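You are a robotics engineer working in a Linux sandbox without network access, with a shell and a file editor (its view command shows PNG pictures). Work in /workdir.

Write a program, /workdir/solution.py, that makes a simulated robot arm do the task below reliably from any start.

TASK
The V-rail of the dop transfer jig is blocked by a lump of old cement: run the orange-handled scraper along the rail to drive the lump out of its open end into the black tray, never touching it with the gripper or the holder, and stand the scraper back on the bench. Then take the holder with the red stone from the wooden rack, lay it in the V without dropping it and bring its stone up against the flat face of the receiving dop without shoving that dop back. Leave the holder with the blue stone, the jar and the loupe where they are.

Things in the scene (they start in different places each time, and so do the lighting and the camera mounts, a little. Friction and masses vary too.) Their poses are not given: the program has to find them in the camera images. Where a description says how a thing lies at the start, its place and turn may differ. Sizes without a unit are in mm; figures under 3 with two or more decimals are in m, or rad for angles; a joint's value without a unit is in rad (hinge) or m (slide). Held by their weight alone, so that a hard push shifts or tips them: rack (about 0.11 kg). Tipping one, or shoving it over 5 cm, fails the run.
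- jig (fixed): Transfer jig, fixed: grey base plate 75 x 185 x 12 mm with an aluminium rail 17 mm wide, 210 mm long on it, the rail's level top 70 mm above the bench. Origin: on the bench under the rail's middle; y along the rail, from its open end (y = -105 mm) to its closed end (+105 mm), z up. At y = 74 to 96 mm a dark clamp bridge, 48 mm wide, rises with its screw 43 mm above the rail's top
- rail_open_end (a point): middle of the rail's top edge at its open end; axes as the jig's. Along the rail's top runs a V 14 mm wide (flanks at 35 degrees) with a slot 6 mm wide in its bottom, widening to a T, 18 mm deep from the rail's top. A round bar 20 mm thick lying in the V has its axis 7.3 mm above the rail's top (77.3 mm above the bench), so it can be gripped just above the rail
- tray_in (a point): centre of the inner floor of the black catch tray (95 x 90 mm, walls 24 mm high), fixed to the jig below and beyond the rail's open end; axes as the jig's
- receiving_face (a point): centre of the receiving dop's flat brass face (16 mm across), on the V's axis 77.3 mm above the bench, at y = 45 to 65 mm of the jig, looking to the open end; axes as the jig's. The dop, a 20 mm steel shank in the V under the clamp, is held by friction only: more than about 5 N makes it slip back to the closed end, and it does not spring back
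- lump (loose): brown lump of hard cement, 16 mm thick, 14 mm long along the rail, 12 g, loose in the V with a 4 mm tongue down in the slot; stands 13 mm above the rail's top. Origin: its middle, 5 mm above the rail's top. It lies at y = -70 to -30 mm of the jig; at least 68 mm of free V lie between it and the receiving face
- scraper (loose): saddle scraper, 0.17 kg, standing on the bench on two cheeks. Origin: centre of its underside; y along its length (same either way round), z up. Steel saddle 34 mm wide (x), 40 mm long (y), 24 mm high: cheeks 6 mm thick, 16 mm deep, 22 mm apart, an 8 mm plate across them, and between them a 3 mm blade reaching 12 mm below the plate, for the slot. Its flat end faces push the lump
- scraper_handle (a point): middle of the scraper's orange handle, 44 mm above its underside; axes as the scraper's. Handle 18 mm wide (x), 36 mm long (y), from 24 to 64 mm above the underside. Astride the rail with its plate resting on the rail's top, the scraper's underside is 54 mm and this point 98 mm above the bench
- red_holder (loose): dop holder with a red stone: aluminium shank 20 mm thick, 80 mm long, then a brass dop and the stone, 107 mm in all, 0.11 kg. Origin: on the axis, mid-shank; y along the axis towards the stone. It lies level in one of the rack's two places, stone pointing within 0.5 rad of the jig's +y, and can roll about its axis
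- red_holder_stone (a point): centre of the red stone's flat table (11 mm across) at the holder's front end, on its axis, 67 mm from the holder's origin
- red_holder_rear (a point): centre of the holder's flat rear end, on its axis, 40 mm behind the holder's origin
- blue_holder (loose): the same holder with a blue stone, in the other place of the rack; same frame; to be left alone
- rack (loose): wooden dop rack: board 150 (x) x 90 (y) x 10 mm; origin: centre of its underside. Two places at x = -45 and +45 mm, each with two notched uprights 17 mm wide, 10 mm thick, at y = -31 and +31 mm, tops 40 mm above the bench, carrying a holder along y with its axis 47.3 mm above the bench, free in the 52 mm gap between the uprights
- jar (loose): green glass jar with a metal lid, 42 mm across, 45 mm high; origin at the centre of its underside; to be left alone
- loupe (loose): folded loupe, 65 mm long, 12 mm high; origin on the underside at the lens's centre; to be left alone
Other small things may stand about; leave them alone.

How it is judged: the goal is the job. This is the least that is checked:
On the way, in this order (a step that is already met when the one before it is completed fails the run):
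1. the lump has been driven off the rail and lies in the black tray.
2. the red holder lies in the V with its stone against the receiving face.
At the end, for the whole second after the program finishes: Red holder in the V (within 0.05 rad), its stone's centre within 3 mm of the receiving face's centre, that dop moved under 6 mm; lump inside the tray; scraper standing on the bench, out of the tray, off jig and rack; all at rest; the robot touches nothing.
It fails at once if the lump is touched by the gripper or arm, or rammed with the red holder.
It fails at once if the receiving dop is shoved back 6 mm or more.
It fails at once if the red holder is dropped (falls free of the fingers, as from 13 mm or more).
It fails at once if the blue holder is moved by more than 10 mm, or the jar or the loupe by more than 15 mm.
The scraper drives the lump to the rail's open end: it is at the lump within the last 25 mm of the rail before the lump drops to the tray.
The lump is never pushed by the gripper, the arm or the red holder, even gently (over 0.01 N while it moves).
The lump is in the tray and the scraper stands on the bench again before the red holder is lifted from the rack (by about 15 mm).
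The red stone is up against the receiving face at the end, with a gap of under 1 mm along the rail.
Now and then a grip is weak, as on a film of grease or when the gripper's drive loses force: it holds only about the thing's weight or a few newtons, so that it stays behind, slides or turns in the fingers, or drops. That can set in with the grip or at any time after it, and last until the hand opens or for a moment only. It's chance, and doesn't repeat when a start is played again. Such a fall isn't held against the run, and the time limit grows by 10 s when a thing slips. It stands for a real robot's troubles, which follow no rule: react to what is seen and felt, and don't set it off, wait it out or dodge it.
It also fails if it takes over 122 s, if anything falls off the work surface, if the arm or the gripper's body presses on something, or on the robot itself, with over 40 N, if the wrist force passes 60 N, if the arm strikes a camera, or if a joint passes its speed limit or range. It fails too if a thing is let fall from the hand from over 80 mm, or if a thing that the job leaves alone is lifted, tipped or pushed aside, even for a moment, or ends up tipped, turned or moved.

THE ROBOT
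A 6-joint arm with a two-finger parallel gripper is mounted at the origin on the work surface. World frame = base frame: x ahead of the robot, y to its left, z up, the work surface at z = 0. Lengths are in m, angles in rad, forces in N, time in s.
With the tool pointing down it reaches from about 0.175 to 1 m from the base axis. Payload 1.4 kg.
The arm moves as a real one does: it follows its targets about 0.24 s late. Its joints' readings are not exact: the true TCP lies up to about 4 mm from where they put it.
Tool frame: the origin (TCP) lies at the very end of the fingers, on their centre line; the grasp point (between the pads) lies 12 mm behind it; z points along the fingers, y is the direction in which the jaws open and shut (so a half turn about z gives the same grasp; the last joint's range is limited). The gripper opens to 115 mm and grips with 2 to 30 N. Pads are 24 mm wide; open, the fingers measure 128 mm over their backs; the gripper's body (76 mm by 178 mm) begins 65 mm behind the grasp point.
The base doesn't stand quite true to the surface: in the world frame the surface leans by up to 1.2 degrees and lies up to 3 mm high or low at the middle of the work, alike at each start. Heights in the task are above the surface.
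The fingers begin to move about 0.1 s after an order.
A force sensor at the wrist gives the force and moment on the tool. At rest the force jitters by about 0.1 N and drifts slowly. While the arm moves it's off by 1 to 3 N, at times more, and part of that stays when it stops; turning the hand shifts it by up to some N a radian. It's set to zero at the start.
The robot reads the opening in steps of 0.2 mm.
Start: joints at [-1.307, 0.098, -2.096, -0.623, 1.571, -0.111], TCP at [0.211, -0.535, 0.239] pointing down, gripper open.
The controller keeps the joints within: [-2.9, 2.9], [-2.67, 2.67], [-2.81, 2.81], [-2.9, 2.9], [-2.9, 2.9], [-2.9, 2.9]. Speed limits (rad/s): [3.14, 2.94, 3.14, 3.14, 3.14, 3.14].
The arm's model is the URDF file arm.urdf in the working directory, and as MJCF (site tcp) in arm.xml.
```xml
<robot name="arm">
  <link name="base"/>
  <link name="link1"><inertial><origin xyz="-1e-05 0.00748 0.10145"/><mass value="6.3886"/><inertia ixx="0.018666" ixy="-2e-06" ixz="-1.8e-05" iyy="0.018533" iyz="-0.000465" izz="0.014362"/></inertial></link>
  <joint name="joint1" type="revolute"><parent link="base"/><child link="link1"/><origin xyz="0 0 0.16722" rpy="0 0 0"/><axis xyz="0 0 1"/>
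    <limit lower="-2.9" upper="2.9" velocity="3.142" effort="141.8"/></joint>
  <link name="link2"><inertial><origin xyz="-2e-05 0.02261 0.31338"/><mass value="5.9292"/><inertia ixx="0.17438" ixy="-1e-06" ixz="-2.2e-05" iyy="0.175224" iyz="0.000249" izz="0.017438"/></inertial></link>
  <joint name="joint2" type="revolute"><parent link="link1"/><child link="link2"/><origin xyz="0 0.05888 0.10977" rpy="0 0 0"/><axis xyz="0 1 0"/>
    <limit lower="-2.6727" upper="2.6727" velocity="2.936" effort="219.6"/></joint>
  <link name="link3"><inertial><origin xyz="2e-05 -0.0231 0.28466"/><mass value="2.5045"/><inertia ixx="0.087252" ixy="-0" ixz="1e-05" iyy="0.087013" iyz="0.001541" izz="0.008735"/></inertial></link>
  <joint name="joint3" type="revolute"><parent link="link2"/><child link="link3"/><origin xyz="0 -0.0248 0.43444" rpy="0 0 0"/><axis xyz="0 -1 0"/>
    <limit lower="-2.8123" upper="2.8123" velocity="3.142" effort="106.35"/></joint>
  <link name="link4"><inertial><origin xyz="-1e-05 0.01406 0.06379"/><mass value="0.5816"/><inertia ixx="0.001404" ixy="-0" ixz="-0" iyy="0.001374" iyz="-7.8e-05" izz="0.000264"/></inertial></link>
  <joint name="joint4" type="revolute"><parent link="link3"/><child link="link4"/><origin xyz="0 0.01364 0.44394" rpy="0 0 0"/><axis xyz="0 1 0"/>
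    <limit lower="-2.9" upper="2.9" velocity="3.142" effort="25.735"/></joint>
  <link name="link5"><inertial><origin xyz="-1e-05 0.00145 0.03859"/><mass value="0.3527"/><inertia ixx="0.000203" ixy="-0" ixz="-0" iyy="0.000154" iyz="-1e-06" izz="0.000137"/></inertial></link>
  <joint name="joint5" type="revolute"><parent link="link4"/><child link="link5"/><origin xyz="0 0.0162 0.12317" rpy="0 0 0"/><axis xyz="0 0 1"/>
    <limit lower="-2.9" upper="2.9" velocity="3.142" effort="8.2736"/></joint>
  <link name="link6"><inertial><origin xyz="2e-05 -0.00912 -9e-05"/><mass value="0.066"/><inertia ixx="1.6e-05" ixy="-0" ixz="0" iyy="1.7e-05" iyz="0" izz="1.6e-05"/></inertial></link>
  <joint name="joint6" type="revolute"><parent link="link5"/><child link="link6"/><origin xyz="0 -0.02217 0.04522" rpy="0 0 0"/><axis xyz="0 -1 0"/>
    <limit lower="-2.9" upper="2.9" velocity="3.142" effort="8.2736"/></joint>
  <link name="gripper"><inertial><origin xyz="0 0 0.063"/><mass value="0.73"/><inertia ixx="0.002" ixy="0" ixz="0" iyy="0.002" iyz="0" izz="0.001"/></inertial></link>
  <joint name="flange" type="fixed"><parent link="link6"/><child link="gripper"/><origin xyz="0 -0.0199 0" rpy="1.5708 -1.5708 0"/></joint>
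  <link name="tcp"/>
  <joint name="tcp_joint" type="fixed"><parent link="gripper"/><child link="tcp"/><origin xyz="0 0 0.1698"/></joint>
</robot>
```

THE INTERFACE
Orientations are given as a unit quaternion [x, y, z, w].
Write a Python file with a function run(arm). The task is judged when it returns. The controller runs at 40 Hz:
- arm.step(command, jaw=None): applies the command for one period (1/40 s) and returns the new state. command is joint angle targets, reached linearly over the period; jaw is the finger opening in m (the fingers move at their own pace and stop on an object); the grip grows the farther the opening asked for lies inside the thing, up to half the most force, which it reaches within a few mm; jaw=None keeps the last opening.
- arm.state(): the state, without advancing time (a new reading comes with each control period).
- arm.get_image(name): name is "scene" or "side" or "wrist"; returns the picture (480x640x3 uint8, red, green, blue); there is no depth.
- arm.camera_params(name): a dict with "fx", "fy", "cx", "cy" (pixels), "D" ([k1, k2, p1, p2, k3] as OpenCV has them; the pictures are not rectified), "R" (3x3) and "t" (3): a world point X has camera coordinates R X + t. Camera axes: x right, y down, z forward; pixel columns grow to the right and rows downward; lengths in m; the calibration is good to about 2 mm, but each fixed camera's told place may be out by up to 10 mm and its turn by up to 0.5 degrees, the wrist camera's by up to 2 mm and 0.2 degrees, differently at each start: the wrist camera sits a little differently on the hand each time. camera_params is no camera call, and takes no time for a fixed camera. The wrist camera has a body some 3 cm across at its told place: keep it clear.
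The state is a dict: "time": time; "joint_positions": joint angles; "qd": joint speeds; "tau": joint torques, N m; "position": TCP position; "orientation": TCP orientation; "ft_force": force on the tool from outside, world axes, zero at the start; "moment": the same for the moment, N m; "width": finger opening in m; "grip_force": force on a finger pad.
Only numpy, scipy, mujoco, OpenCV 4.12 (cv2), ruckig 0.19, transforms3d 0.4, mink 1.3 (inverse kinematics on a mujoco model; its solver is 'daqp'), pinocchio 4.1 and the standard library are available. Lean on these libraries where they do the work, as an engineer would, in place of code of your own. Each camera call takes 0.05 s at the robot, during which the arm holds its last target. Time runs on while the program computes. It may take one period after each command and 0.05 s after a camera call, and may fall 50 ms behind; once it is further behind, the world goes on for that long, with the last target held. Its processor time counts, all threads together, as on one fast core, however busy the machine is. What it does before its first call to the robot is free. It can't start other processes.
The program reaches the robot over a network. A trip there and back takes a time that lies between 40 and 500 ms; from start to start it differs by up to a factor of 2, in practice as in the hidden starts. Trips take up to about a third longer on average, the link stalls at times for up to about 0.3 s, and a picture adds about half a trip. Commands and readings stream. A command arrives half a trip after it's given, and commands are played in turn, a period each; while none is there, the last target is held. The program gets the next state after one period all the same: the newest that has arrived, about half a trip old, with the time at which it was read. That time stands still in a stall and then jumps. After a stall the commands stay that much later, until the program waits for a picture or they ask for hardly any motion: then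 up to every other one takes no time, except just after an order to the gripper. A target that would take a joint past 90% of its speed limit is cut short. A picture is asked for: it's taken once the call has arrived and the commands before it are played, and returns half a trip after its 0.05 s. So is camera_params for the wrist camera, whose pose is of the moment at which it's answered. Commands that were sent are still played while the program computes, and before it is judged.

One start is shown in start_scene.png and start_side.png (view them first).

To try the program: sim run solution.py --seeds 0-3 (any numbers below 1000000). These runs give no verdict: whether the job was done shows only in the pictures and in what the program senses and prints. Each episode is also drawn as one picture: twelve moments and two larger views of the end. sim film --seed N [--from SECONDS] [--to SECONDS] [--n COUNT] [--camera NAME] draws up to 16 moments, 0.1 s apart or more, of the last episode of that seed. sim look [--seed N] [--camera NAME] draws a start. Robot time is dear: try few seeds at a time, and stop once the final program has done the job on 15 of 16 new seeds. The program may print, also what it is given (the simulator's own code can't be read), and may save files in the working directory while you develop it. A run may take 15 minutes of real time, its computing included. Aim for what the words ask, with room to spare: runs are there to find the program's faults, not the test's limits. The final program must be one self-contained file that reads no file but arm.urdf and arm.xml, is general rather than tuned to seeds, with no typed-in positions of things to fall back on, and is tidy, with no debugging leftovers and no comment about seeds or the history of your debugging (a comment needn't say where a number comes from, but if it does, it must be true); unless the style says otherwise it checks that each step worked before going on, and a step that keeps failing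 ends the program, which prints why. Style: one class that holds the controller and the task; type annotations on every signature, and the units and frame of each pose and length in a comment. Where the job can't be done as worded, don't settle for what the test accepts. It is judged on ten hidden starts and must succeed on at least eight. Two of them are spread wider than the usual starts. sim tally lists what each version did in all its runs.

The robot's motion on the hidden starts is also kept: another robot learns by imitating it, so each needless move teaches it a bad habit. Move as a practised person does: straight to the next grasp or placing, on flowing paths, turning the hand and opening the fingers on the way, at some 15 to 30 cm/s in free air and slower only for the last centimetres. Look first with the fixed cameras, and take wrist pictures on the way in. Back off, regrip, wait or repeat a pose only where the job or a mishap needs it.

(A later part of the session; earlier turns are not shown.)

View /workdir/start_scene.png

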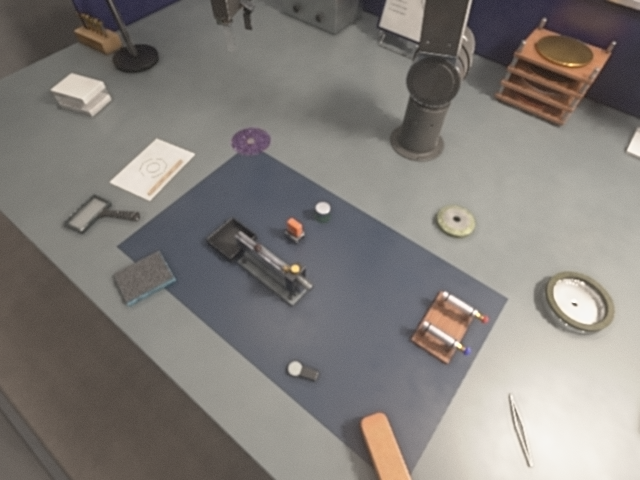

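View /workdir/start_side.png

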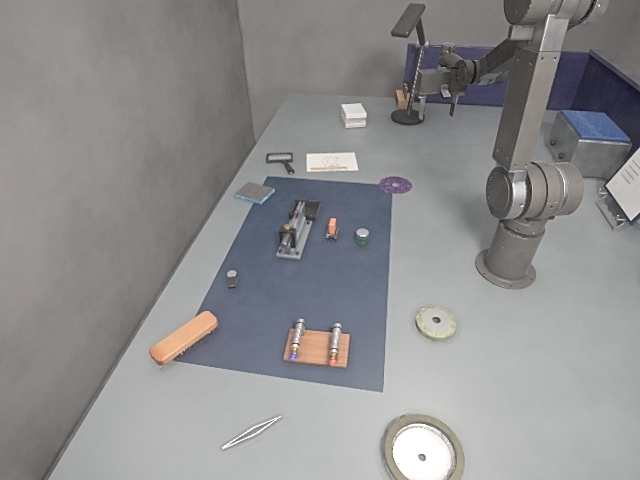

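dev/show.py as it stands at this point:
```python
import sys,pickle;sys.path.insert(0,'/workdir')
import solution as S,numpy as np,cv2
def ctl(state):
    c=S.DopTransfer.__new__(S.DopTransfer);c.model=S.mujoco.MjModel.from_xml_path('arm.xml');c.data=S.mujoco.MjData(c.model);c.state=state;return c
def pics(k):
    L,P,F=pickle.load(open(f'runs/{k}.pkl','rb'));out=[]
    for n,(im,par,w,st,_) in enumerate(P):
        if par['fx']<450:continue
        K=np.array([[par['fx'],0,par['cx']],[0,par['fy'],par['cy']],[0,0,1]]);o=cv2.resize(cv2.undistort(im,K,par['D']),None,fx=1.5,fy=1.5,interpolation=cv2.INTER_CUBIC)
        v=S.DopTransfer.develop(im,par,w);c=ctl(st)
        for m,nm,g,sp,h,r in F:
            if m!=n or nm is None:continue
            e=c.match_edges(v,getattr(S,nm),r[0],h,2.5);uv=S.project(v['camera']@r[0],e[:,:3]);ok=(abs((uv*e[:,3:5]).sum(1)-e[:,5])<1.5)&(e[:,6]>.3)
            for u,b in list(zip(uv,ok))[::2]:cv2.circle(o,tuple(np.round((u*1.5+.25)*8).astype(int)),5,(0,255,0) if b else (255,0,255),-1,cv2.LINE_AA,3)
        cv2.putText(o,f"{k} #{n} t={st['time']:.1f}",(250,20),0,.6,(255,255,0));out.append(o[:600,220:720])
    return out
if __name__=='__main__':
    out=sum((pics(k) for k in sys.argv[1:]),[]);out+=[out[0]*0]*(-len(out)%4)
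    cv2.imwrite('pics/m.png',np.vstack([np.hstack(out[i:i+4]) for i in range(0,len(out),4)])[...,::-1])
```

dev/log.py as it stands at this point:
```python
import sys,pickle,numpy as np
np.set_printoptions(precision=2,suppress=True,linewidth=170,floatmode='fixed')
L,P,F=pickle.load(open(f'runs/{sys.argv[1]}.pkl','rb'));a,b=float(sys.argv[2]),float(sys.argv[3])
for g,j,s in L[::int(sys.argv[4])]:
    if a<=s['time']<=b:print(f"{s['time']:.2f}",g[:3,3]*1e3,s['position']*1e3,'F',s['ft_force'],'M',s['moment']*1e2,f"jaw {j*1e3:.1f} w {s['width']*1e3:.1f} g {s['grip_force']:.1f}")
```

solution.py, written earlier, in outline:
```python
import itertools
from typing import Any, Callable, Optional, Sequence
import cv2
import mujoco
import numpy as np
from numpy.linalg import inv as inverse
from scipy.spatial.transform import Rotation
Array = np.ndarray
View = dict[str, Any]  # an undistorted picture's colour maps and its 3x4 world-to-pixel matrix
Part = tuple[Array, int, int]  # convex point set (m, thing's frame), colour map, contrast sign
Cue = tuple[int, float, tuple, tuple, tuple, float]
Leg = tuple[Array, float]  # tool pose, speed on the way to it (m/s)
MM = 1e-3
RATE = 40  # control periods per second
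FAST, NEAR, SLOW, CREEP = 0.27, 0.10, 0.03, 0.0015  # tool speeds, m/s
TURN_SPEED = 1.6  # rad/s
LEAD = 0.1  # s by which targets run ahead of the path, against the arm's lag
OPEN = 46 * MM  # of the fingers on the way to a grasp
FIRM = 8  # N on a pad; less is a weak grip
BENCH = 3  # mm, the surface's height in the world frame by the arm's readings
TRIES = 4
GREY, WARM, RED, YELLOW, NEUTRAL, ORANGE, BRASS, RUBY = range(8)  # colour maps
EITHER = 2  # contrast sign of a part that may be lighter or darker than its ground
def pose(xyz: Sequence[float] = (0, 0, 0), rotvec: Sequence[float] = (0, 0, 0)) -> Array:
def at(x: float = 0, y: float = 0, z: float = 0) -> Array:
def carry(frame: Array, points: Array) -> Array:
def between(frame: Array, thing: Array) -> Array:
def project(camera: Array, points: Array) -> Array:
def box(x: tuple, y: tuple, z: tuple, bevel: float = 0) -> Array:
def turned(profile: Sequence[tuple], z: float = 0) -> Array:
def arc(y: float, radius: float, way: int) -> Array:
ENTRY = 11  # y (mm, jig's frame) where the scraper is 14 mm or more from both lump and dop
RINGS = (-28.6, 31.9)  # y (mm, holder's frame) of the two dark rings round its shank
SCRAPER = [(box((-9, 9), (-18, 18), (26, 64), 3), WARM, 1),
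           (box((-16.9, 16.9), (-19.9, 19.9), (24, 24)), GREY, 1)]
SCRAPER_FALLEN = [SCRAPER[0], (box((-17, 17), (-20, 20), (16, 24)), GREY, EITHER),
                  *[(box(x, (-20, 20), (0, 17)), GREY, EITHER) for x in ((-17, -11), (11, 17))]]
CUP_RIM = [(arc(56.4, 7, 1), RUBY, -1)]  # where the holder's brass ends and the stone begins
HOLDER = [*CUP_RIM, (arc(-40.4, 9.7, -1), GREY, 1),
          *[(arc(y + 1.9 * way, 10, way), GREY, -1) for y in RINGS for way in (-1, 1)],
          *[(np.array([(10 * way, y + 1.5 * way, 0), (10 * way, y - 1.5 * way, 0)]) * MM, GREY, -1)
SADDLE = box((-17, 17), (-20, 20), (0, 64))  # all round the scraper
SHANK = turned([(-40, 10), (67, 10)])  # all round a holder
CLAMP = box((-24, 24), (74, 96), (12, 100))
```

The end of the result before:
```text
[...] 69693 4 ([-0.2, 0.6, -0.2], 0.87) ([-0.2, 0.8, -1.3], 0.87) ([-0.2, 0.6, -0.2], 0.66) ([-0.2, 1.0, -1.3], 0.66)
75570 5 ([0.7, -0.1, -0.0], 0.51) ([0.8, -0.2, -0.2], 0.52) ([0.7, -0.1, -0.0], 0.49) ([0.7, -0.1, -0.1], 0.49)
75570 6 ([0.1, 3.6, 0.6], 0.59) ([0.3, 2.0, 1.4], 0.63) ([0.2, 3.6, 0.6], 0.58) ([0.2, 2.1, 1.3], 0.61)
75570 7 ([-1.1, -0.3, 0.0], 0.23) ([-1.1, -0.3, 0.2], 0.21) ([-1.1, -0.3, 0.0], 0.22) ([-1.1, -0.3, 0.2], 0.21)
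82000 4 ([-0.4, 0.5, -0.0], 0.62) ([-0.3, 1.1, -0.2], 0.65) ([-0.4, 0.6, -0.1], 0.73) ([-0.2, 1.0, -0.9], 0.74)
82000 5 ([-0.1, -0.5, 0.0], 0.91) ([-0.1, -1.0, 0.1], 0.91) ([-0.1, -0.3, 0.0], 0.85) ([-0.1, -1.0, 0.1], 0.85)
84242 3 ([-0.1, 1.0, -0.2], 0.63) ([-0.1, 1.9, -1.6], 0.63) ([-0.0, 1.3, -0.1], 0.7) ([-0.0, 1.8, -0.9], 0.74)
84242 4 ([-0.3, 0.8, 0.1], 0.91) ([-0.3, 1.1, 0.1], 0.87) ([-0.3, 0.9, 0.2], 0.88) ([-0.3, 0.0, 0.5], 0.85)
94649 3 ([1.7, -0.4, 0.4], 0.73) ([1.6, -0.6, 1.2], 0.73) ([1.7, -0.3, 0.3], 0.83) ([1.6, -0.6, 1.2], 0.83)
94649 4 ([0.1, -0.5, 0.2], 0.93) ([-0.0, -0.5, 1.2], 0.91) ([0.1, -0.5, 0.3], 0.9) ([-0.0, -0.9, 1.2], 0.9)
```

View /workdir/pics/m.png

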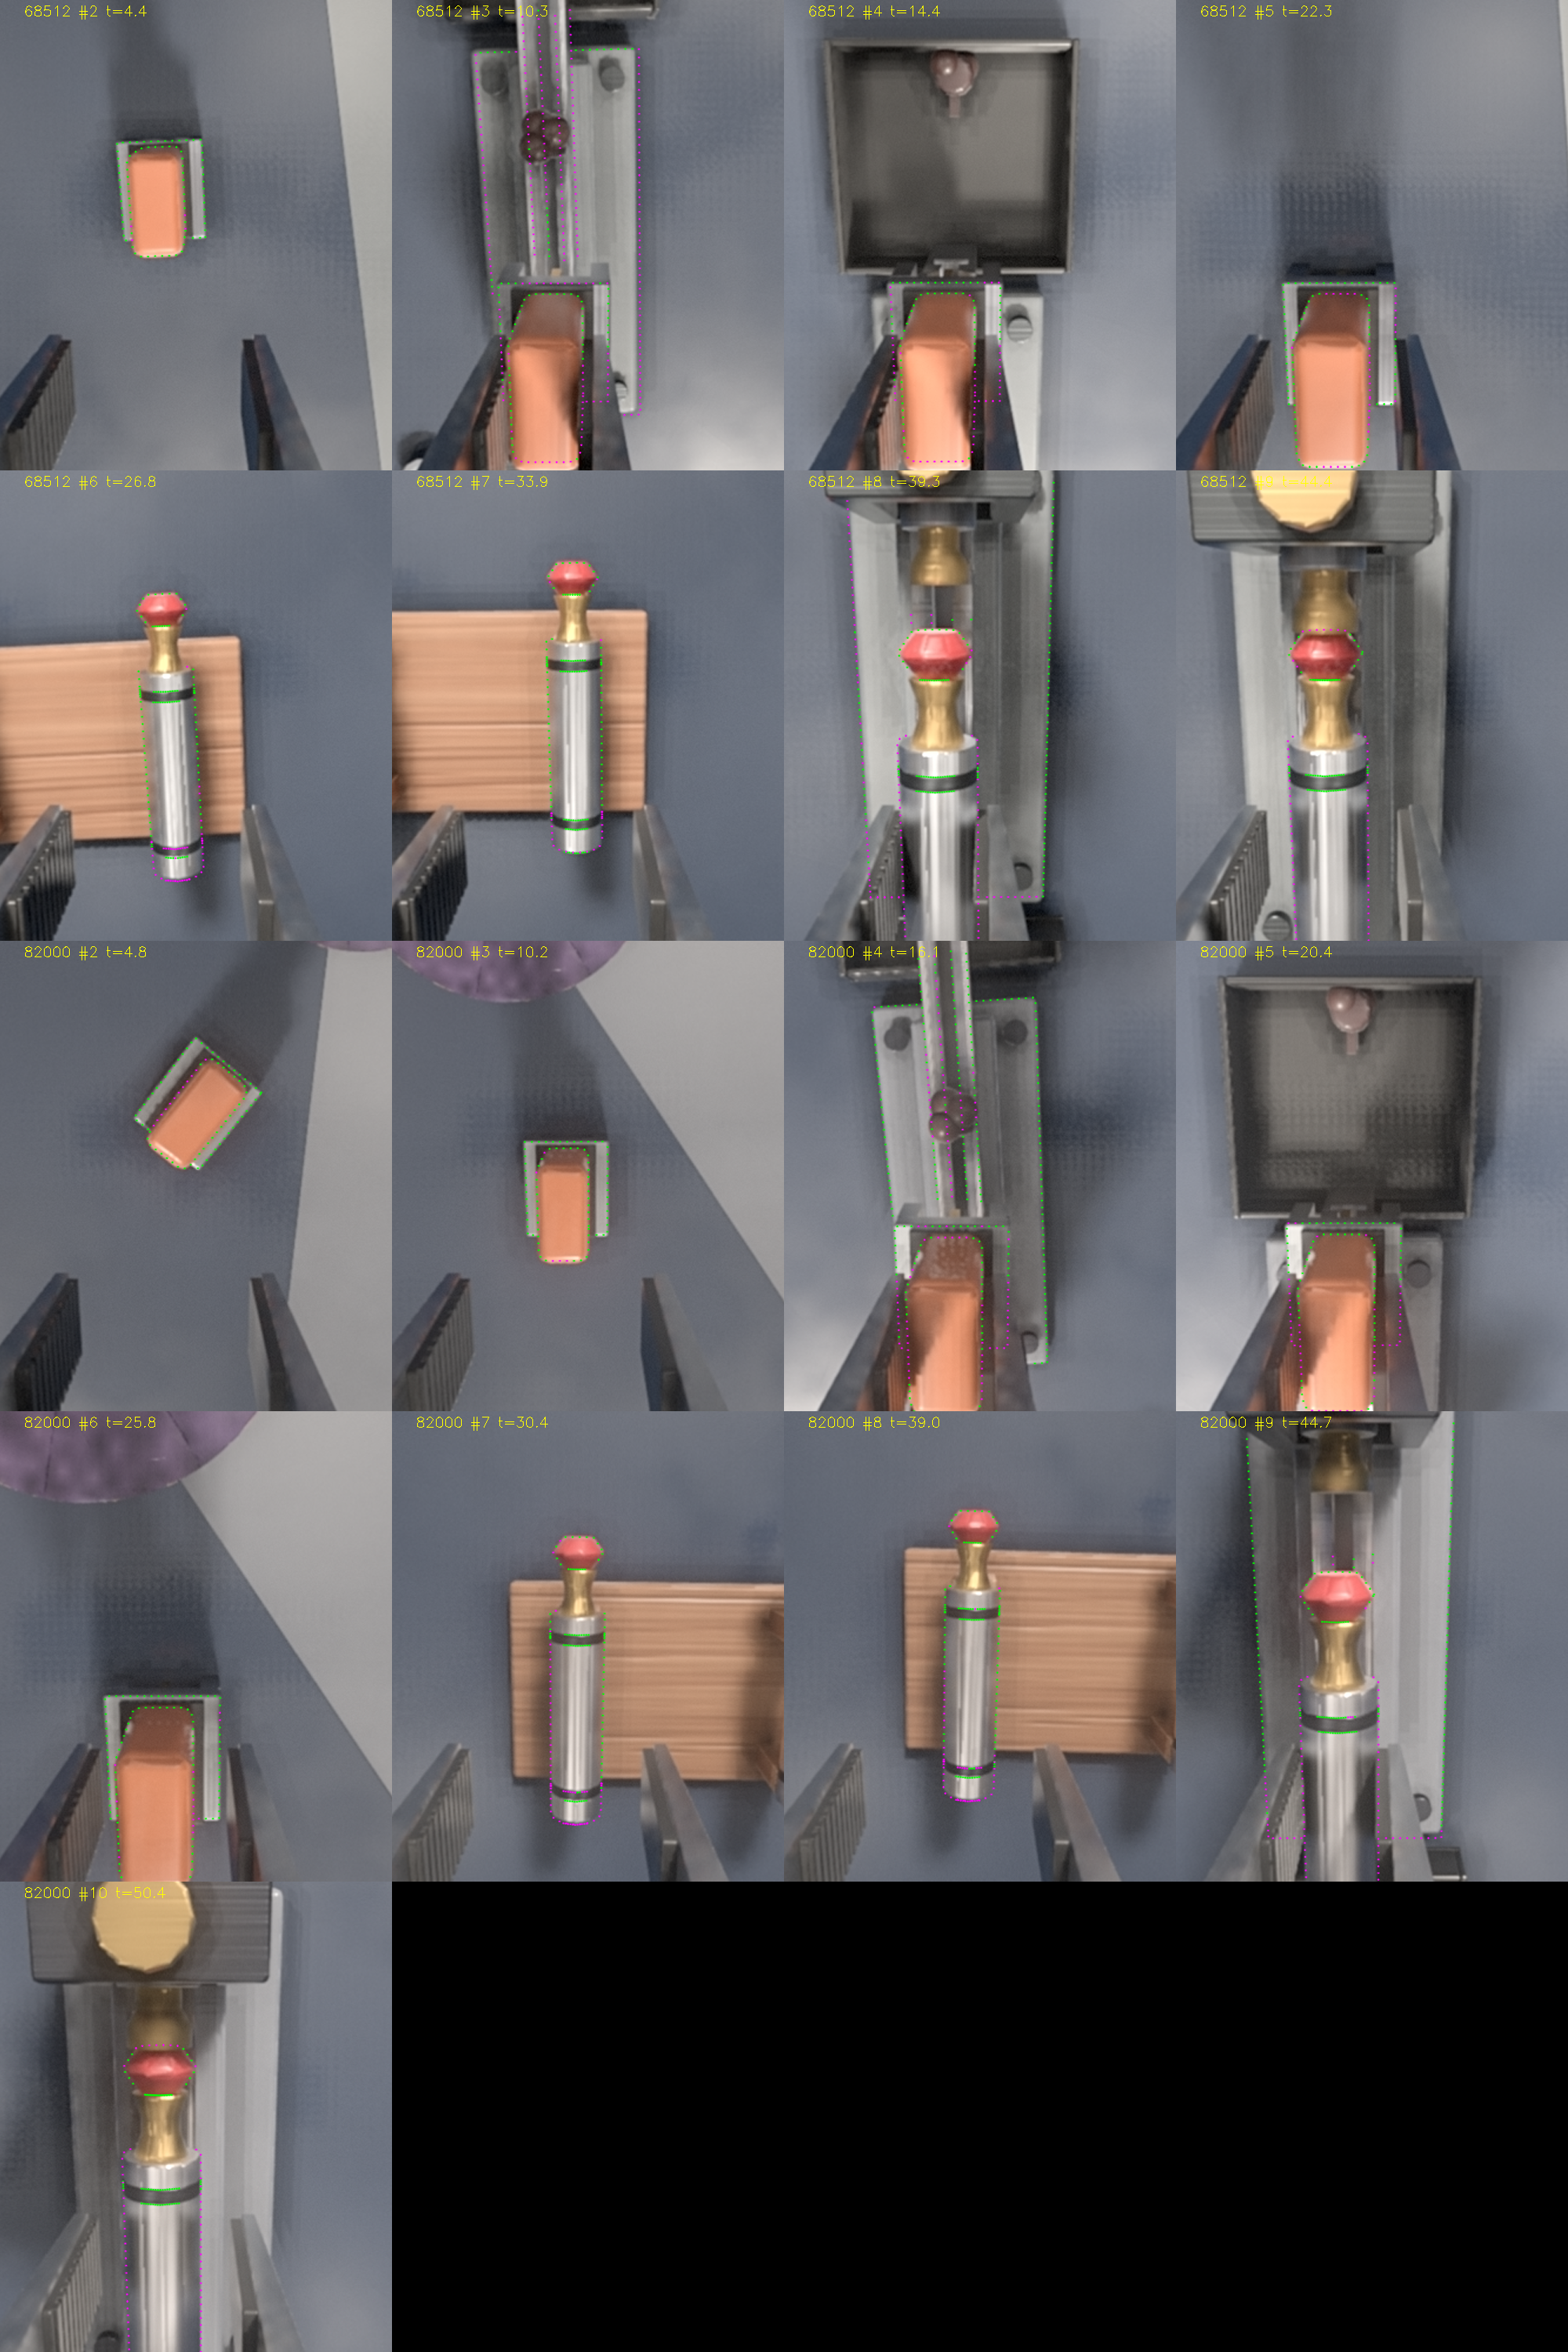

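```bash
cd /workdir && cat > dev/t11.py <<'E'
import sys,pickle,glob;sys.path.insert(0,'/workdir');sys.path.insert(0,'/workdir/dev')
import solution as S,numpy as np
from show import ctl
from scipy.spatial.transform import Rotation
def sh(T): return [round(float(x),1) for x in (*(T[:3,3]*1e3),np.degrees(Rotation.from_matrix(T[:3,:3]).as_rotvec()[0]))]
z0=int(sys.argv[1]);edge=int(sys.argv[2])
parts=[(S.box((-9,9),(-18,18),(z0,64),3),S.WARM,1),S.SCRAPER[1]]
if edge:parts=[(np.array([(6*edge,-17.3,63),(-6*edge,-17.3,63)])*1e-3,S.WARM,1)]+parts
for f in sorted(glob.glob('runs/*.pkl')):
    if '75570' in f:continue
    L,P,F=pickle.load(open(f,'rb'))
    for n,(im,par,w,st,_) in enumerate(P):
        if par['fx']<450 or abs(st['width']-.018)>.001:continue
        c=ctl(st);v=S.DopTransfer.develop(im,par,w);g=c.tool()@np.linalg.inv(S.SCRAPER_GRIP)
        out=[]
        for wrong in (np.eye(4),S.pose((0,0,-.005)),S.pose((0,0,-.012)),S.pose((0,0,0),(0,.2,0))):
            grip=np.linalg.inv(wrong@np.linalg.inv(S.SCRAPER_GRIP))
            h,s=c.fit(v,parts,c.tool()@np.linalg.inv(grip),(2,3,2,.3,.1,.3))
            sl=[c.tool()@S.pose((0,0,a*1e-3),(0,t,0))@np.linalg.inv(grip) for a,t in ((0,0),(8,0),(16,0),(0,.25),(0,-.25),(0,.5),(0,-.5))]
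            r,b=c.best_fit(v,parts,sl,(2,6,5,8,.1,.3))
            out.append(f"{s:.2f} z{sh(np.linalg.inv(g)@h)[2]:5} {b-s:+.2f} {str(sh(np.linalg.inv(g)@r)[2:]):14}")
        print(f[5:10],n,*out,sep=' | ')
        break
E
for a in "26 0" "24 0" "24 1" "24 -1"; do echo $a; python dev/t11.py $a; done
```

```text
26 0
12769 | 3 | 0.82 z  0.1 +0.05 [0.2, 1.5]     | 0.63 z  4.9 +0.21 [-1.1, 0.3]    | 0.53 z 11.7 +0.31 [-1.7, -0.4]   | 0.68 z  0.8 +0.21 [0.2, 3.4]    
28592 | 3 | 0.97 z  0.1 +0.01 [0.5, 1.2]     | 0.73 z  4.6 +0.25 [-0.4, 0.5]    | 0.28 z 12.0 +0.70 [2.6, 1.7]     | 0.73 z  0.7 +0.26 [0.6, 3.0]    
47407 | 9 | 0.62 z -0.2 -0.04 [-1.7, 2.5]    | 0.58 z  4.6 +0.02 [2.1, 3.8]     | 0.34 z 11.7 +0.26 [1.8, 3.8]     | 0.42 z  1.1 +0.19 [-1.5, 3.7]   
49039 | 7 | 0.72 z  0.0 -0.06 [1.2, 0.8]     | 0.51 z  5.0 +0.17 [-3.0, 0.2]    | 0.29 z 11.8 +0.39 [-3.3, 0.3]    | 0.61 z  0.5 +0.03 [1.7, 3.8]    
68512 | 3 | 0.41 z  0.0 +0.22 [-6.6, 0.6]    | 0.37 z  4.7 +0.30 [-4.4, 0.9]    | 0.36 z 11.9 +0.30 [-5.0, 0.7]    | 0.41 z  1.0 +0.25 [-0.7, 3.4]   
69693 | 3 | 0.63 z -0.3 +0.01 [-1.4, 1.1]    | 0.43 z  5.0 +0.19 [-2.5, 0.7]    | 0.29 z 12.0 +0.37 [3.0, 1.4]     | 0.37 z  0.7 +0.51 [-0.9, 3.8]   
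82000 | 4 | 0.62 z -0.0 +0.03 [-0.2, 0.9]    | 0.56 z  4.6 +0.10 [3.0, 2.2]     | 0.25 z 12.0 +0.37 [-2.3, -0.3]   | 0.51 z  0.6 +0.22 [0.0, 3.5]    
84242 | 3 | 0.63 z -0.2 +0.01 [-1.6, 1.0]    | 0.36 z  4.9 +0.20 [-3.2, 0.5]    | 0.29 z 12.0 +0.27 [-3.6, -0.0]   | 0.36 z  0.8 +0.37 [-1.4, 3.9]   
94649 | 3 | 0.73 z  0.4 +0.02 [-6.1, 2.2]    | 0.69 z  4.7 +0.07 [-0.4, -0.1]   | 0.23 z 11.8 +0.63 [-2.0, 0.8]    | 0.65 z  0.8 +0.10 [1.3, 1.5]    
24 0
12769 | 3 | 0.87 z  0.2 +0.01 [0.0, -0.8]    | 0.75 z  4.9 +0.13 [-1.5, -2.0]   | 0.66 z 11.6 +0.21 [-2.2, -2.2]   | 0.81 z  0.8 +0.07 [0.3, 1.6]    
28592 | 3 | 0.98 z  0.2 -0.00 [0.2, -0.1]    | 0.83 z  4.7 +0.15 [-0.7, -1.1]   | 0.29 z 12.1 +0.69 [2.0, 1.0]     | 0.96 z  0.6 +0.02 [0.5, 2.0]    
47407 | 9 | 0.74 z -0.1 +0.00 [-1.6, 2.3]    | 0.69 z  4.6 +0.06 [2.5, 4.1]     | 0.34 z 11.6 +0.40 [2.1, 4.1]     | 0.53 z  1.0 +0.17 [3.4, -26.7]  
49039 | 7 | 0.73 z  0.2 -0.02 [-0.3, -16.0]  | 0.67 z  5.0 +0.01 [-2.6, -1.5]   | 0.25 z 12.0 +0.43 [-2.9, -1.5]   | 0.69 z  0.5 +0.00 [-0.4, -13.0] 
68512 | 3 | 0.57 z -0.0 +0.20 [-6.6, -0.9]   | 0.48 z  4.6 +0.30 [-3.9, 0.7]    | 0.37 z 11.9 +0.42 [-4.5, 0.5]    | 0.45 z  0.9 +0.19 [-0.6, 3.2]   
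69693 | 3 | 0.82 z -0.0 -0.05 [0.2, 1.0]     | 0.64 z  5.0 +0.20 [-2.4, -0.2]   | 0.30 z 12.0 +0.44 [2.3, 0.7]     | 0.34 z  0.7 +0.48 [-0.2, 4.1]   
82000 | 4 | 0.73 z -0.1 +0.01 [-0.9, 0.3]    | 0.68 z  4.6 +0.06 [-2.1, -0.4]   | 0.24 z 12.0 +0.50 [-2.4, -0.6]   | 0.70 z  0.7 +0.04 [-0.7, 2.3]   
84242 | 3 | 0.70 z -0.1 +0.04 [-0.9, 0.3]    | 0.58 z  4.8 +0.16 [-2.8, -0.0]   | 0.30 z 11.9 +0.43 [-3.6, -0.6]   | 0.50 z  0.7 +0.22 [-1.0, 3.0]   
94649 | 3 | 0.83 z  0.3 -0.00 [1.2, 0.1]     | 0.75 z  4.8 +0.10 [-0.3, -0.3]   | 0.23 z 11.8 +0.65 [-2.1, -1.0]   | 0.79 z  0.8 +0.03 [1.3, 1.6]    
24 1
12769 | 3 | 0.89 z -0.4 -0.00 [0.2, 0.6]     | 0.52 z  4.8 +0.38 [-1.0, 0.4]    | 0.66 z 11.6 +0.23 [-1.6, 0.3]    | 0.81 z  0.8 +0.09 [0.2, 0.6]    
28592 | 3 | 0.96 z -0.1 -0.00 [0.4, 0.9]     | 0.63 z  4.6 +0.33 [-0.3, 0.8]    | 0.29 z 12.1 +0.68 [1.9, 1.1]     | 0.96 z  0.6 +0.00 [-0.9, -12.8] 
47407 | 9 | 0.52 z  0.1 +0.29 [-1.9, -2.8]   | 0.49 z  4.9 +0.30 [-3.4, 0.1]    | 0.34 z 11.6 +0.44 [-3.9, 0.1]    | 0.53 z  1.0 +0.25 [-1.9, 0.4]   
49039 | 7 | 0.73 z -0.4 +0.02 [1.8, 1.1]     | 0.42 z  4.6 +0.36 [-2.5, 0.5]    | 0.25 z 12.0 +0.53 [-2.9, 0.4]    | 0.69 z  0.5 +0.08 [1.7, 1.1]    
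68512 | 3 | 0.54 z -0.4 +0.30 [-6.2, 0.7]    | 0.39 z  5.0 +0.41 [-3.8, 1.0]    | 0.37 z 11.9 +0.46 [-4.6, 0.9]    | 0.45 z  0.9 +0.29 [-0.2, 1.6]   
69693 | 3 | 0.85 z -0.1 -0.13 [0.1, 1.6]     | 0.36 z  5.1 +0.48 [-2.4, -0.1]   | 0.30 z 12.0 +0.41 [2.2, 1.9]     | 0.34 z  0.7 +0.44 [0.2, 0.5]    
82000 | 4 | 0.65 z -0.4 +0.16 [-0.8, 1.1]    | 0.52 z  5.0 +0.29 [-1.9, 0.9]    | 0.24 z 12.0 +0.56 [-2.3, 0.8]    | 0.70 z  0.7 +0.11 [-0.8, 1.1]   
84242 | 3 | 0.73 z -0.6 +0.07 [-1.0, 1.2]    | 0.35 z  4.7 +0.41 [-2.8, 0.9]    | 0.30 z 11.9 +0.48 [-3.2, 0.6]    | 0.50 z  0.7 +0.30 [-1.0, 1.4]   
94649 | 3 | 0.60 z  0.3 +0.27 [1.4, 1.5]     | 0.70 z  5.1 +0.19 [-0.9, 1.2]    | 0.23 z 11.8 +0.67 [-1.9, 1.0]    | 0.79 z  0.8 +0.09 [1.3, 1.5]    
24 -1
12769 | 3 | 0.61 z  0.2 +0.26 [-0.0, -0.7]   | 0.56 z  5.1 +0.31 [-1.5, -2.0]   | 0.66 z 11.6 +0.21 [-2.2, -2.2]   | 0.81 z  0.8 +0.00 [0.4, -13.4]  
28592 | 3 | 0.68 z  0.2 +0.26 [0.0, -16.1]   | 0.61 z  4.9 +0.13 [5.4, -14.5]   | 0.29 z 12.1 +0.43 [-0.9, -1.3]   | 0.96 z  0.6 +0.00 [-0.9, -12.8] 
47407 | 9 | 0.64 z  0.1 +0.08 [-7.6, -1.9]   | 0.69 z  4.6 +0.04 [-3.5, -1.3]   | 0.34 z 11.6 +0.38 [-4.0, -1.3]   | 0.53 z  1.0 +0.19 [-1.9, -1.0]  
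49039 | 7 | 0.71 z  0.9 +0.00 [-0.3, -16.0]  | 0.62 z  4.8 +0.05 [4.8, -14.5]   | 0.25 z 12.0 +0.41 [-2.9, -1.1]   | 0.69 z  0.5 +0.00 [-0.4, -13.0] 
68512 | 3 | 0.56 z  0.2 +0.11 [-6.8, -1.5]   | 0.44 z  4.5 +0.23 [-3.8, -1.0]   | 0.37 z 11.9 +0.28 [-4.5, -1.1]   | 0.45 z  0.9 +0.09 [9.5, -41.5]  
69693 | 3 | 0.57 z  0.2 +0.00 [0.2, -0.6]    | 0.51 z  4.8 +0.15 [-2.7, -1.5]   | 0.30 z 12.0 +0.28 [2.3, -0.2]    | 0.34 z  0.7 +0.25 [0.1, -0.6]   
82000 | 4 | 0.66 z  0.3 +0.02 [-1.0, -0.5]   | 0.61 z  4.4 +0.07 [-2.1, -0.7]   | 0.24 z 12.0 +0.43 [-2.5, -0.8]   | 0.70 z  0.7 -0.01 [-0.7, -12.8] 
84242 | 3 | 0.52 z  0.2 +0.03 [-0.8, -0.7]   | 0.46 z  4.6 +0.12 [-3.1, -1.2]   | 0.30 z 11.9 +0.27 [-3.7, -1.3]   | 0.50 z  0.7 +0.06 [0.2, -13.4]  
94649 | 3 | 0.68 z  0.5 +0.07 [1.7, -15.4]   | 0.63 z  4.6 +0.06 [-0.5, -0.3]   | 0.23 z 11.8 +0.48 [-1.9, -0.5]   | 0.79 z  0.8 +0.02 [-5.6, -14.2]
```

```bash
cd /workdir && sed -e 's/^parts=.*/parts=S.HOLDER/; /^if edge/d; s/-.018/-.020/; s/SCRAPER_GRIP/HOLDER_GRIP/g; s/(0,0,-.012)/(.006,0,0)/; s/(0,.2,0)/(0,.12,0)/; s/\[2:\]):14/[1:]):18/' dev/t11.py > dev/t12.py && python dev/t12.py 0 0; python dev/log.py 68512 28.5 33 2 | cut -c1-170
```

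```text
12769 | 7 | 0.78 z -0.4 +0.00 [-0.3, -0.6, 0.1]  | 0.47 z  4.3 +0.30 [-0.2, 0.0, -0.4]  | 0.24 z -0.1 +0.53 [-0.2, -1.3, 0.9]  | 0.61 z -2.2 +0.16 [-0.3, -0.2, -0.3]
28592 | 7 | 0.77 z -0.2 -0.00 [-0.3, -0.4, 0.2]  | 0.43 z  4.4 +0.34 [-0.3, 0.2, -0.3]  | 0.26 z  0.3 +0.51 [-0.2, -1.0, 1.0]  | 0.63 z -1.9 +0.13 [-0.3, -0.7, 0.5] 
47407 | 13 | 0.78 z  0.7 -0.00 [-0.2, 0.5, 0.4]   | 0.52 z  4.2 +0.25 [-0.1, 1.8, -0.7]  | 0.18 z -0.2 +0.61 [-0.2, -1.4, 2.2]  | 0.67 z -1.5 +0.10 [-0.2, -0.6, 1.4] 
49039 | 11 | 0.71 z  0.3 +0.02 [-0.9, 1.2, -2.2]  | 0.53 z  4.2 +0.21 [-1.0, 0.4, -1.6]  | 0.18 z -0.2 +0.52 [-0.1, -0.8, 2.1]  | 0.66 z -1.4 +0.06 [-0.8, 0.2, -0.7] 
68512 | 8 | 0.80 z  0.9 +0.02 [-0.5, 1.8, -1.9]  | 0.76 z  2.1 +0.05 [-0.6, 2.8, -3.3]  | 0.19 z  0.2 +0.58 [0.1, 0.1, 1.5]    | 0.64 z -0.9 +0.16 [-0.6, 2.7, -3.3] 
69693 | 7 | 0.77 z -0.4 +0.00 [-0.3, -0.5, 0.0]  | 0.45 z  4.3 +0.32 [-0.3, 0.1, -0.5]  | 0.25 z  0.0 +0.50 [-0.2, -1.2, 1.0]  | 0.61 z -2.0 +0.17 [-0.3, -0.1, -0.5]
82000 | 9 | 0.75 z -0.6 +0.00 [-0.7, -2.7, 1.6]  | 0.43 z  4.4 +0.32 [-0.7, -1.7, 0.8]  | 0.20 z -0.1 +0.55 [-0.6, -2.1, 1.4]  | 0.62 z -2.3 +0.12 [-0.7, -1.7, 1.0] 
84242 | 7 | 0.77 z  1.5 +0.00 [-0.1, 1.5, 0.2]   | 0.78 z  2.4 -0.01 [-0.2, 1.2, 0.5]   | 0.25 z  0.4 +0.52 [-0.1, 0.8, 1.1]   | 0.65 z -0.4 +0.13 [-0.2, 2.0, -0.2] 
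94649 | 7 | 0.80 z -0.4 -0.00 [-0.5, -0.7, 0.2]  | 0.52 z  4.4 +0.28 [-0.5, -1.3, 0.7]  | 0.20 z -0.3 +0.58 [-0.3, -2.2, 2.1]  | 0.63 z -2.0 +0.16 [-0.5, -1.4, 0.9] 
28.50 [500.05 321.14  44.45] [500.44 321.34  45.57] F [ 0.46 -0.23  0.01] M [ 3.01 -0.22 -0.76] jaw 12.0 w 35.9 g 0.0
28.55 [500.05 321.14  44.45] [500.41 321.33  45.41] F [ 0.40 -0.23  0.08] M [2.41 0.61 1.53] jaw 12.0 w 31.7 g 0.0
28.60 [500.05 321.14  44.45] [500.35 321.30  45.21] F [ 0.37 -0.44 -0.11] M [ 2.01  0.44 -1.65] jaw 12.0 w 25.1 g 0.0
28.66 [500.05 321.14  44.45] [500.30 321.24  44.98] F [ 0.67 -0.32 -0.75] M [ 1.24 -6.60  0.48] jaw 12.0 w 19.6 g 15.0
28.70 [500.05 321.14  44.45] [500.34 321.24  44.93] F [ 0.98 -0.43  0.21] M [ -0.43 -11.84   0.51] jaw 12.0 w 19.6 g 15.0
28.75 [500.05 321.14  44.57] [500.38 321.26  44.90] F [ 0.86 -0.51  0.46] M [ -0.15 -13.58   0.68] jaw 12.0 w 19.6 g 15.0
28.80 [500.05 321.14  45.03] [500.40 321.26  44.88] F [ 1.00 -0.48  0.67] M [ -1.82 -13.48   0.38] jaw 12.0 w 19.6 g 15.0
28.85 [500.05 321.14  46.01] [500.41 321.27  44.87] F [ 0.99 -0.55  0.80] M [ -1.37 -13.52  -0.71] jaw 12.0 w 19.6 g 15.0
28.91 [500.05 321.14  47.61] [500.41 321.27  44.86] F [ 1.01 -0.51  1.19] M [ -1.77 -14.32  -0.50] jaw 12.0 w 19.6 g 15.0
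28.96 [500.05 321.14  49.78] [500.42 321.27  44.85] F [ 1.04 -0.48  1.36] M [ -2.47 -15.43  -0.26] jaw 12.0 w 19.6 g 15.0
29.01 [500.05 321.14  52.83] [500.42 321.27  44.85] F [ 1.05 -0.48  1.56] M [ -1.51 -14.87  -0.85] jaw 12.0 w 19.6 g 15.0
29.05 [500.05 321.14  57.52] [500.42 321.27  44.84] F [ 1.01 -0.51  1.69] M [ -3.32 -15.13  -0.90] jaw 12.0 w 19.6 g 15.0
29.10 [500.05 321.14  64.52] [500.42 321.27  44.84] F [ 1.10 -0.59  1.85] M [ -2.52 -13.97  -0.62] jaw 12.0 w 19.6 g 15.0
29.16 [500.05 321.14  74.12] [500.42 321.27  44.84] F [ 1.07 -0.58  1.86] M [ -2.74 -14.46  -1.39] jaw 12.0 w 19.6 g 15.0
29.21 [500.05 321.14  86.10] [500.42 321.27  44.84] F [ 1.04 -0.56  1.95] M [ -3.36 -13.31   0.06] jaw 12.0 w 19.6 g 15.0
29.25 [500.07 321.11  99.70] [500.42 321.27  44.84] F [ 1.23 -0.27  1.92] M [ -0.28 -19.04  -0.73] jaw 12.0 w 19.6 g 15.0
29.31 [500.44 320.56 113.32] [500.12 321.19  44.87] F [ 0.76 -0.00  0.28] M [  7.07 -14.27  -0.50] jaw 22.0 w 19.6 g 15.0
29.35 [501.86 318.46 124.89] [499.67 320.99  45.06] F [ 0.21 -0.33 -1.40] M [ 4.32 -1.61 -1.05] jaw 22.0 w 19.6 g 15.0
29.38 [504.93 313.92 132.99] [499.37 320.86  45.59] F [ 0.10 -0.27 -1.42] M [3.53 0.25 0.03] jaw 22.0 w 19.6 g 15.0
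29.43 [509.92 306.56 137.40] [499.17 320.76  47.27] F [ 0.61 -0.01 -1.47] M [ 3.31 -0.20 -0.44] jaw 12.0 w 19.6 g 15.0
29.49 [516.63 296.65 138.77] [499.06 320.70  50.67] F [ 0.95  0.18 -1.50] M [4.13 0.92 0.29] jaw 12.0 w 19.6 g 15.0
29.55 [524.50 285.02 138.11] [498.98 320.66  55.99] F [-0.34 -0.11 -1.89] M [ 4.17 -0.01 -0.18] jaw 12.0 w 19.6 g 15.0
29.61 [532.82 272.73 136.67] [498.96 320.65  63.72] F [ 0.87 -0.43 -2.30] M [ 3.76 -0.38 -0.19] jaw 12.0 w 19.6 g 15.0
29.65 [540.99 260.66 135.49] [498.85 320.60  70.63] F [-0.73  0.18 -2.88] M [ 5.44  0.09 -1.04] jaw 12.0 w 19.6 g 15.0
29.68 [544.92 254.86 135.17] [498.78 320.56  76.94] F [-0.70  0.10 -1.87] M [ 2.75  2.46 -1.58] jaw 12.0 w 20.1 g 0.0
29.76 [544.89 254.90 135.12] [499.57 320.56  93.47] F [-1.10 -0.99  0.04] M [ 6.77  2.66 -2.12] jaw 12.0 w 21.6 g 0.0
29.81 [544.67 255.22 134.76] [501.16 319.67 104.95] F [-0.52  0.07  1.47] M [ 6.43  2.68 -0.90] jaw 12.0 w 21.8 g 0.0
29.85 [544.09 256.08 133.77] [503.24 317.86 113.84] F [-0.60  0.69  0.63] M [7.58 2.47 0.18] jaw 12.0 w 21.8 g 0.0
29.89 [543.02 257.66 131.97] [506.04 314.82 121.45] F [-0.25  0.65  0.30] M [ 8.04  4.73 -0.54] jaw 12.0 w 18.5 g 0.0
29.96 [541.45 259.98 129.32] [511.99 307.02 130.08] F [-0.20  0.68  0.78] M [6.96 3.78 0.93] jaw 12.0 w 13.7 g 0.0
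30.01 [539.49 262.88 126.01] [517.53 298.87 133.43] F [-0.69 -0.13  1.91] M [ 5.48  2.71 -1.15] jaw 12.0 w 12.6 g 0.0
30.04 [537.31 266.10 122.33] [521.53 292.67 134.49] F [-0.59 -0.44  1.79] M [4.42 0.28 0.55] jaw 12.0 w 12.3 g 0.0
30.08 [535.10 269.36 118.60] [526.48 284.78 135.00] F [ 0.53 -0.33 -0.56] M [ 0.66 -0.42  0.44] jaw 12.0 w 12.1 g 0.0
30.12 [532.98 272.49 115.02] [530.94 277.66 135.35] F [ 1.23 -0.90  0.02] M [-1.01 -2.27 -0.13] jaw 12.0 w 12.1 g 0.0
30.17 [530.96 275.48 111.61] [534.63 271.81 135.53] F [ 1.23 -1.00 -0.42] M [-1.68 -2.52 -0.28] jaw 12.0 w 12.1 g 0.0
30.25 [528.97 278.42 108.25] [539.39 264.11 135.16] F [ 0.97 -0.71 -0.75] M [-0.43 -1.05 -0.91] jaw 12.0 w 12.1 g 0.0
30.31 [526.97 281.37 104.88] [540.74 261.45 134.17] F [ 1.02 -0.60  0.24] M [-0.14 -1.41  0.12] jaw 12.0 w 12.1 g 0.0
30.35 [524.98 284.31 101.52] [540.99 260.66 133.14] F [ 0.27 -0.90 -0.43] M [-0.23  0.24  0.25] jaw 12.0 w 12.1 g 0.0
30.38 [522.98 287.26  98.15] [541.21 260.70 132.39] F [ 0.26 -0.51 -0.19] M [ 3.05 -0.01 -0.95] jaw 12.0 w 12.1 g 0.0
30.43 [520.99 290.21  94.79] [541.34 261.12 131.22] F [-0.12 -0.56  0.15] M [ 0.31 -0.74  0.36] jaw 12.0 w 12.1 g 0.0
30.50 [518.99 293.15  91.42] [540.18 263.16 127.79] F [ 0.65 -0.63  0.39] M [ 0.73 -1.98 -0.37] jaw 12.0 w 12.1 g 0.0
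30.55 [517.00 296.10  88.06] [538.51 265.25 124.65] F [ 0.71 -0.12 -0.78] M [ 2.07 -0.53 -0.59] jaw 12.0 w 12.1 g 0.0
30.57 [515.01 299.04  84.69] [537.87 266.03 123.52] F [ 0.74 -0.78 -0.23] M [ 2.94 -1.68 -1.07] jaw 12.0 w 12.1 g 0.0
30.62 [513.01 301.99  81.32] [535.81 268.54 119.99] F [ 0.79 -0.12 -0.90] M [ 1.91  0.19 -1.14] jaw 12.0 w 12.1 g 0.0
30.69 [511.02 304.94  77.96] [532.72 272.64 114.73] F [ 0.65  0.22 -0.03] M [ 2.52  0.71 -1.19] jaw 12.0 w 12.1 g 0.0
30.76 [509.02 307.88  74.59] [530.14 276.45 110.29] F [ 0.51 -0.15  0.30] M [ 3.52  0.89 -0.29] jaw 12.0 w 12.1 g 0.0
30.81 [507.03 310.83  71.23] [528.27 279.35 107.05] F [ 0.73 -0.65  0.68] M [ 2.94 -0.11 -0.59] jaw 12.0 w 12.1 g 0.0
30.85 [505.04 313.77  67.86] [526.73 281.78 104.38] F [ 0.41 -0.85  0.33] M [ 2.18 -0.10 -0.83] jaw 12.0 w 12.1 g 0.0
30.87 [503.14 316.57  64.54] [526.10 282.75 103.31] F [ 0.52 -0.67  0.05] M [ 2.65 -1.20 -0.55] jaw 12.0 w 12.1 g 0.0
30.93 [501.53 318.95  61.34] [523.90 286.14  99.54] F [ 0.08 -0.23 -0.22] M [ 2.70 -0.55  0.46] jaw 12.0 w 12.1 g 0.0
31.01 [500.35 320.69  58.33] [520.68 290.97  94.07] F [ 0.05 -0.41  0.03] M [ 2.81 -0.53 -1.37] jaw 12.0 w 12.1 g 0.0
31.02 [499.68 321.68  55.54] [520.03 291.94  92.96] F [ 0.62 -0.71 -0.34] M [4.28 1.64 0.54] jaw 12.0 w 12.1 g 0.0
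31.07 [499.47 321.99  52.95] [518.07 294.84  89.63] F [-0.22  0.12 -0.54] M [ 3.47  1.26 -0.49] jaw 12.0 w 12.1 g 0.0
31.14 [499.58 321.84  50.50] [515.45 298.72  85.18] F [ 0.83  0.16 -0.65] M [3.41 0.51 0.29] jaw 12.0 w 12.1 g 0.0
31.19 [499.80 321.51  48.22] [513.48 301.64  81.83] F [ 0.44 -0.20 -0.57] M [ 2.87  0.51 -0.24] jaw 12.0 w 12.1 g 0.0
31.25 [499.97 321.25  46.27] [511.18 305.05  77.92] F [ 0.41 -0.71 -0.43] M [ 2.65  1.05 -0.83] jaw 12.0 w 12.1 g 0.0
31.30 [500.04 321.14  44.82] [509.21 307.96  74.57] F [0.32 0.14 0.17] M [ 3.38 -0.13 -0.79] jaw 12.0 w 12.1 g 0.0
31.34 [500.05 321.14  43.99] [507.61 310.32  71.79] F [ 0.88 -0.11  0.53] M [2.37 1.26 0.00] jaw 12.0 w 12.1 g 0.0
31.41 [500.05 321.14  43.73] [505.20 313.81  67.39] F [ 0.39 -0.24  0.27] M [ 3.94  1.19 -1.22] jaw 12.0 w 12.1 g 0.0
31.44 [500.05 321.14  43.85] [504.14 315.33  65.24] F [ 0.47 -0.44  0.06] M [ 4.75  2.63 -1.51] jaw 12.0 w 12.1 g 0.0
31.48 [500.05 321.14  44.13] [503.20 316.67  63.16] F [-0.17 -0.02  0.52] M [ 5.05  0.90 -1.05] jaw 12.0 w 12.1 g 0.0
31.53 [500.05 321.14  44.35] [501.91 318.49  59.67] F [-0.16 -0.97 -0.05] M [ 4.12  0.53 -0.82] jaw 12.0 w 12.1 g 0.0
31.61 [500.05 321.14  44.44] [501.29 320.23  56.04] F [-1.80  0.16  8.29] M [ 9.35 49.84 -0.35] jaw 12.0 w 12.1 g 3.7
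31.63 [500.05 321.14  44.45] [501.73 320.68  55.43] F [-5.03 -3.91 22.51] M [-54.29 106.54   2.25] jaw 12.0 w 12.1 g 10.3
31.71 [500.05 321.14  44.45] [504.25 322.58  55.26] F [-4.77 -2.94 29.86] M [-49.21 105.50   7.45] jaw 12.0 w 12.1 g 13.0
31.73 [500.05 321.14  44.45] [504.94 323.06  55.19] F [-5.75 -3.22 33.20] M [-50.87 119.53   6.76] jaw 12.0 w 12.1 g 14.8
31.78 [500.05 321.14  44.45] [506.22 323.87  55.10] F [-6.15 -3.88 37.23] M [-54.76 129.06   7.39] jaw 12.0 w 12.1 g 16.1
31.86 [500.05 321.14  44.45] [507.48 324.72  54.93] F [-6.68 -2.74 40.11] M [-41.45 136.62   9.49] jaw 36.0 w 12.1 g 17.4
31.89 [500.05 321.14  44.45] [507.73 324.93  54.81] F [-7.38 -3.66 42.50] M [-54.38 146.08   8.94] jaw 36.0 w 12.1 g 17.8
31.96 [500.05 321.14  44.45] [508.13 325.22  54.78] F [-7.42 -4.15 43.16] M [-61.10 144.26   9.46] jaw 36.0 w 12.1 g 17.9
31.98 [500.05 321.14  44.45] [508.21 325.27  54.78] F [-7.43 -4.19 43.32] M [-60.89 146.12   9.48] jaw 36.0 w 12.1 g 18.0
32.06 [500.05 321.14  44.45] [508.34 325.35  54.78] F [-7.60 -4.13 43.18] M [-61.20 145.77   8.97] jaw 36.0 w 12.1 g 18.0
32.11 [500.05 321.14  44.45] [508.38 325.38  54.78] F [-7.64 -4.14 43.51] M [-62.10 146.98   8.44] jaw 36.0 w 12.1 g 18.1
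32.15 [500.05 321.14  44.45] [508.41 325.39  54.77] F [-7.51 -4.30 43.57] M [-61.29 146.43  10.48] jaw 46.0 w 12.1 g 18.1
32.20 [500.05 321.13  44.48] [508.44 325.41  54.77] F [-7.58 -4.27 43.62] M [-62.92 146.63   9.44] jaw 46.0 w 12.1 g 18.2
32.26 [500.04 321.02  45.09] [508.15 325.26  54.23] F [ 4.21  1.88 17.29] M [ 43.11 -84.79   1.96] jaw 46.0 w 13.9 g 8.0
32.31 [499.99 320.57  47.43] [505.65 323.82  51.16] F [ 0.60 -0.31  0.05] M [ 5.03 -1.55 -0.55] jaw 46.0 w 19.6 g 0.1
32.35 [499.89 319.61  52.50] [502.67 322.36  47.77] F [ 0.03 -0.86 -0.84] M [ 1.82  2.38 -0.08] jaw 46.0 w 25.6 g 0.0
32.40 [499.72 318.06  60.73] [500.50 321.30  45.13] F [ 0.13 -0.38 -0.21] M [ 3.39  2.75 -0.67] jaw 46.0 w 32.0 g 0.0
32.46 [499.49 315.96  71.79] [499.29 320.73  43.54] F [ 0.16 -0.50 -0.38] M [ 2.76  0.76 -0.68] jaw 46.0 w 34.8 g 0.0
32.50 [499.23 313.51  84.75] [499.13 320.66  43.23] F [ 0.13 -0.26 -0.31] M [ 3.35 -0.43 -0.51] jaw 46.0 w 35.5 g 0.0
32.55 [498.96 311.03  97.87] [499.11 320.67  43.20] F [ 0.01 -0.29 -0.21] M [ 3.29  0.16 -0.87] jaw 46.0 w 37.0 g 0.0
32.57 [498.74 308.92 109.00] [499.12 320.68  43.21] F [ 0.07 -0.45 -0.10] M [ 4.00  1.06 -0.27] jaw 46.0 w 38.4 g 0.0
32.62 [498.58 307.46 116.72] [499.11 320.68  43.20] F [ 0.01 -0.42 -0.03] M [ 3.55 -0.70 -0.72] jaw 46.0 w 43.2 g 0.0
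32.68 [498.50 306.67 120.90] [499.03 320.65  43.37] F [ 0.15 -0.23 -0.30] M [ 3.44 -0.29 -0.41] jaw 46.0 w 45.4 g 0.0
32.68 [498.47 306.43 122.19] [499.03 320.65  43.37] F [ 0.15 -0.23 -0.30] M [ 3.44 -0.29 -0.41] jaw 46.0 w 45.4 g 0.0
32.80 [498.48 306.55 121.57] [498.64 320.03  47.82] F [ 0.36 -0.42 -0.88] M [ 5.63 -0.21 -0.87] jaw 46.0 w 45.9 g 0.0
32.85 [498.51 306.80 120.20] [498.51 319.13  52.49] F [ 0.78 -0.36 -1.87] M [ 4.19 -0.39 -1.80] jaw 46.0 w 45.9 g 0.0
32.88 [498.53 307.01 119.09] [498.43 318.28  56.77] F [ 0.75 -0.05 -0.94] M [ 4.46  1.03 -0.81] jaw 46.0 w 45.9 g 0.0
32.96 [498.54 307.10 118.66] [498.66 316.19  69.49] F [ 0.66 -1.46 -0.25] M [ 3.72  0.08 -1.35] jaw 46.0 w 45.9 g 0.0
```

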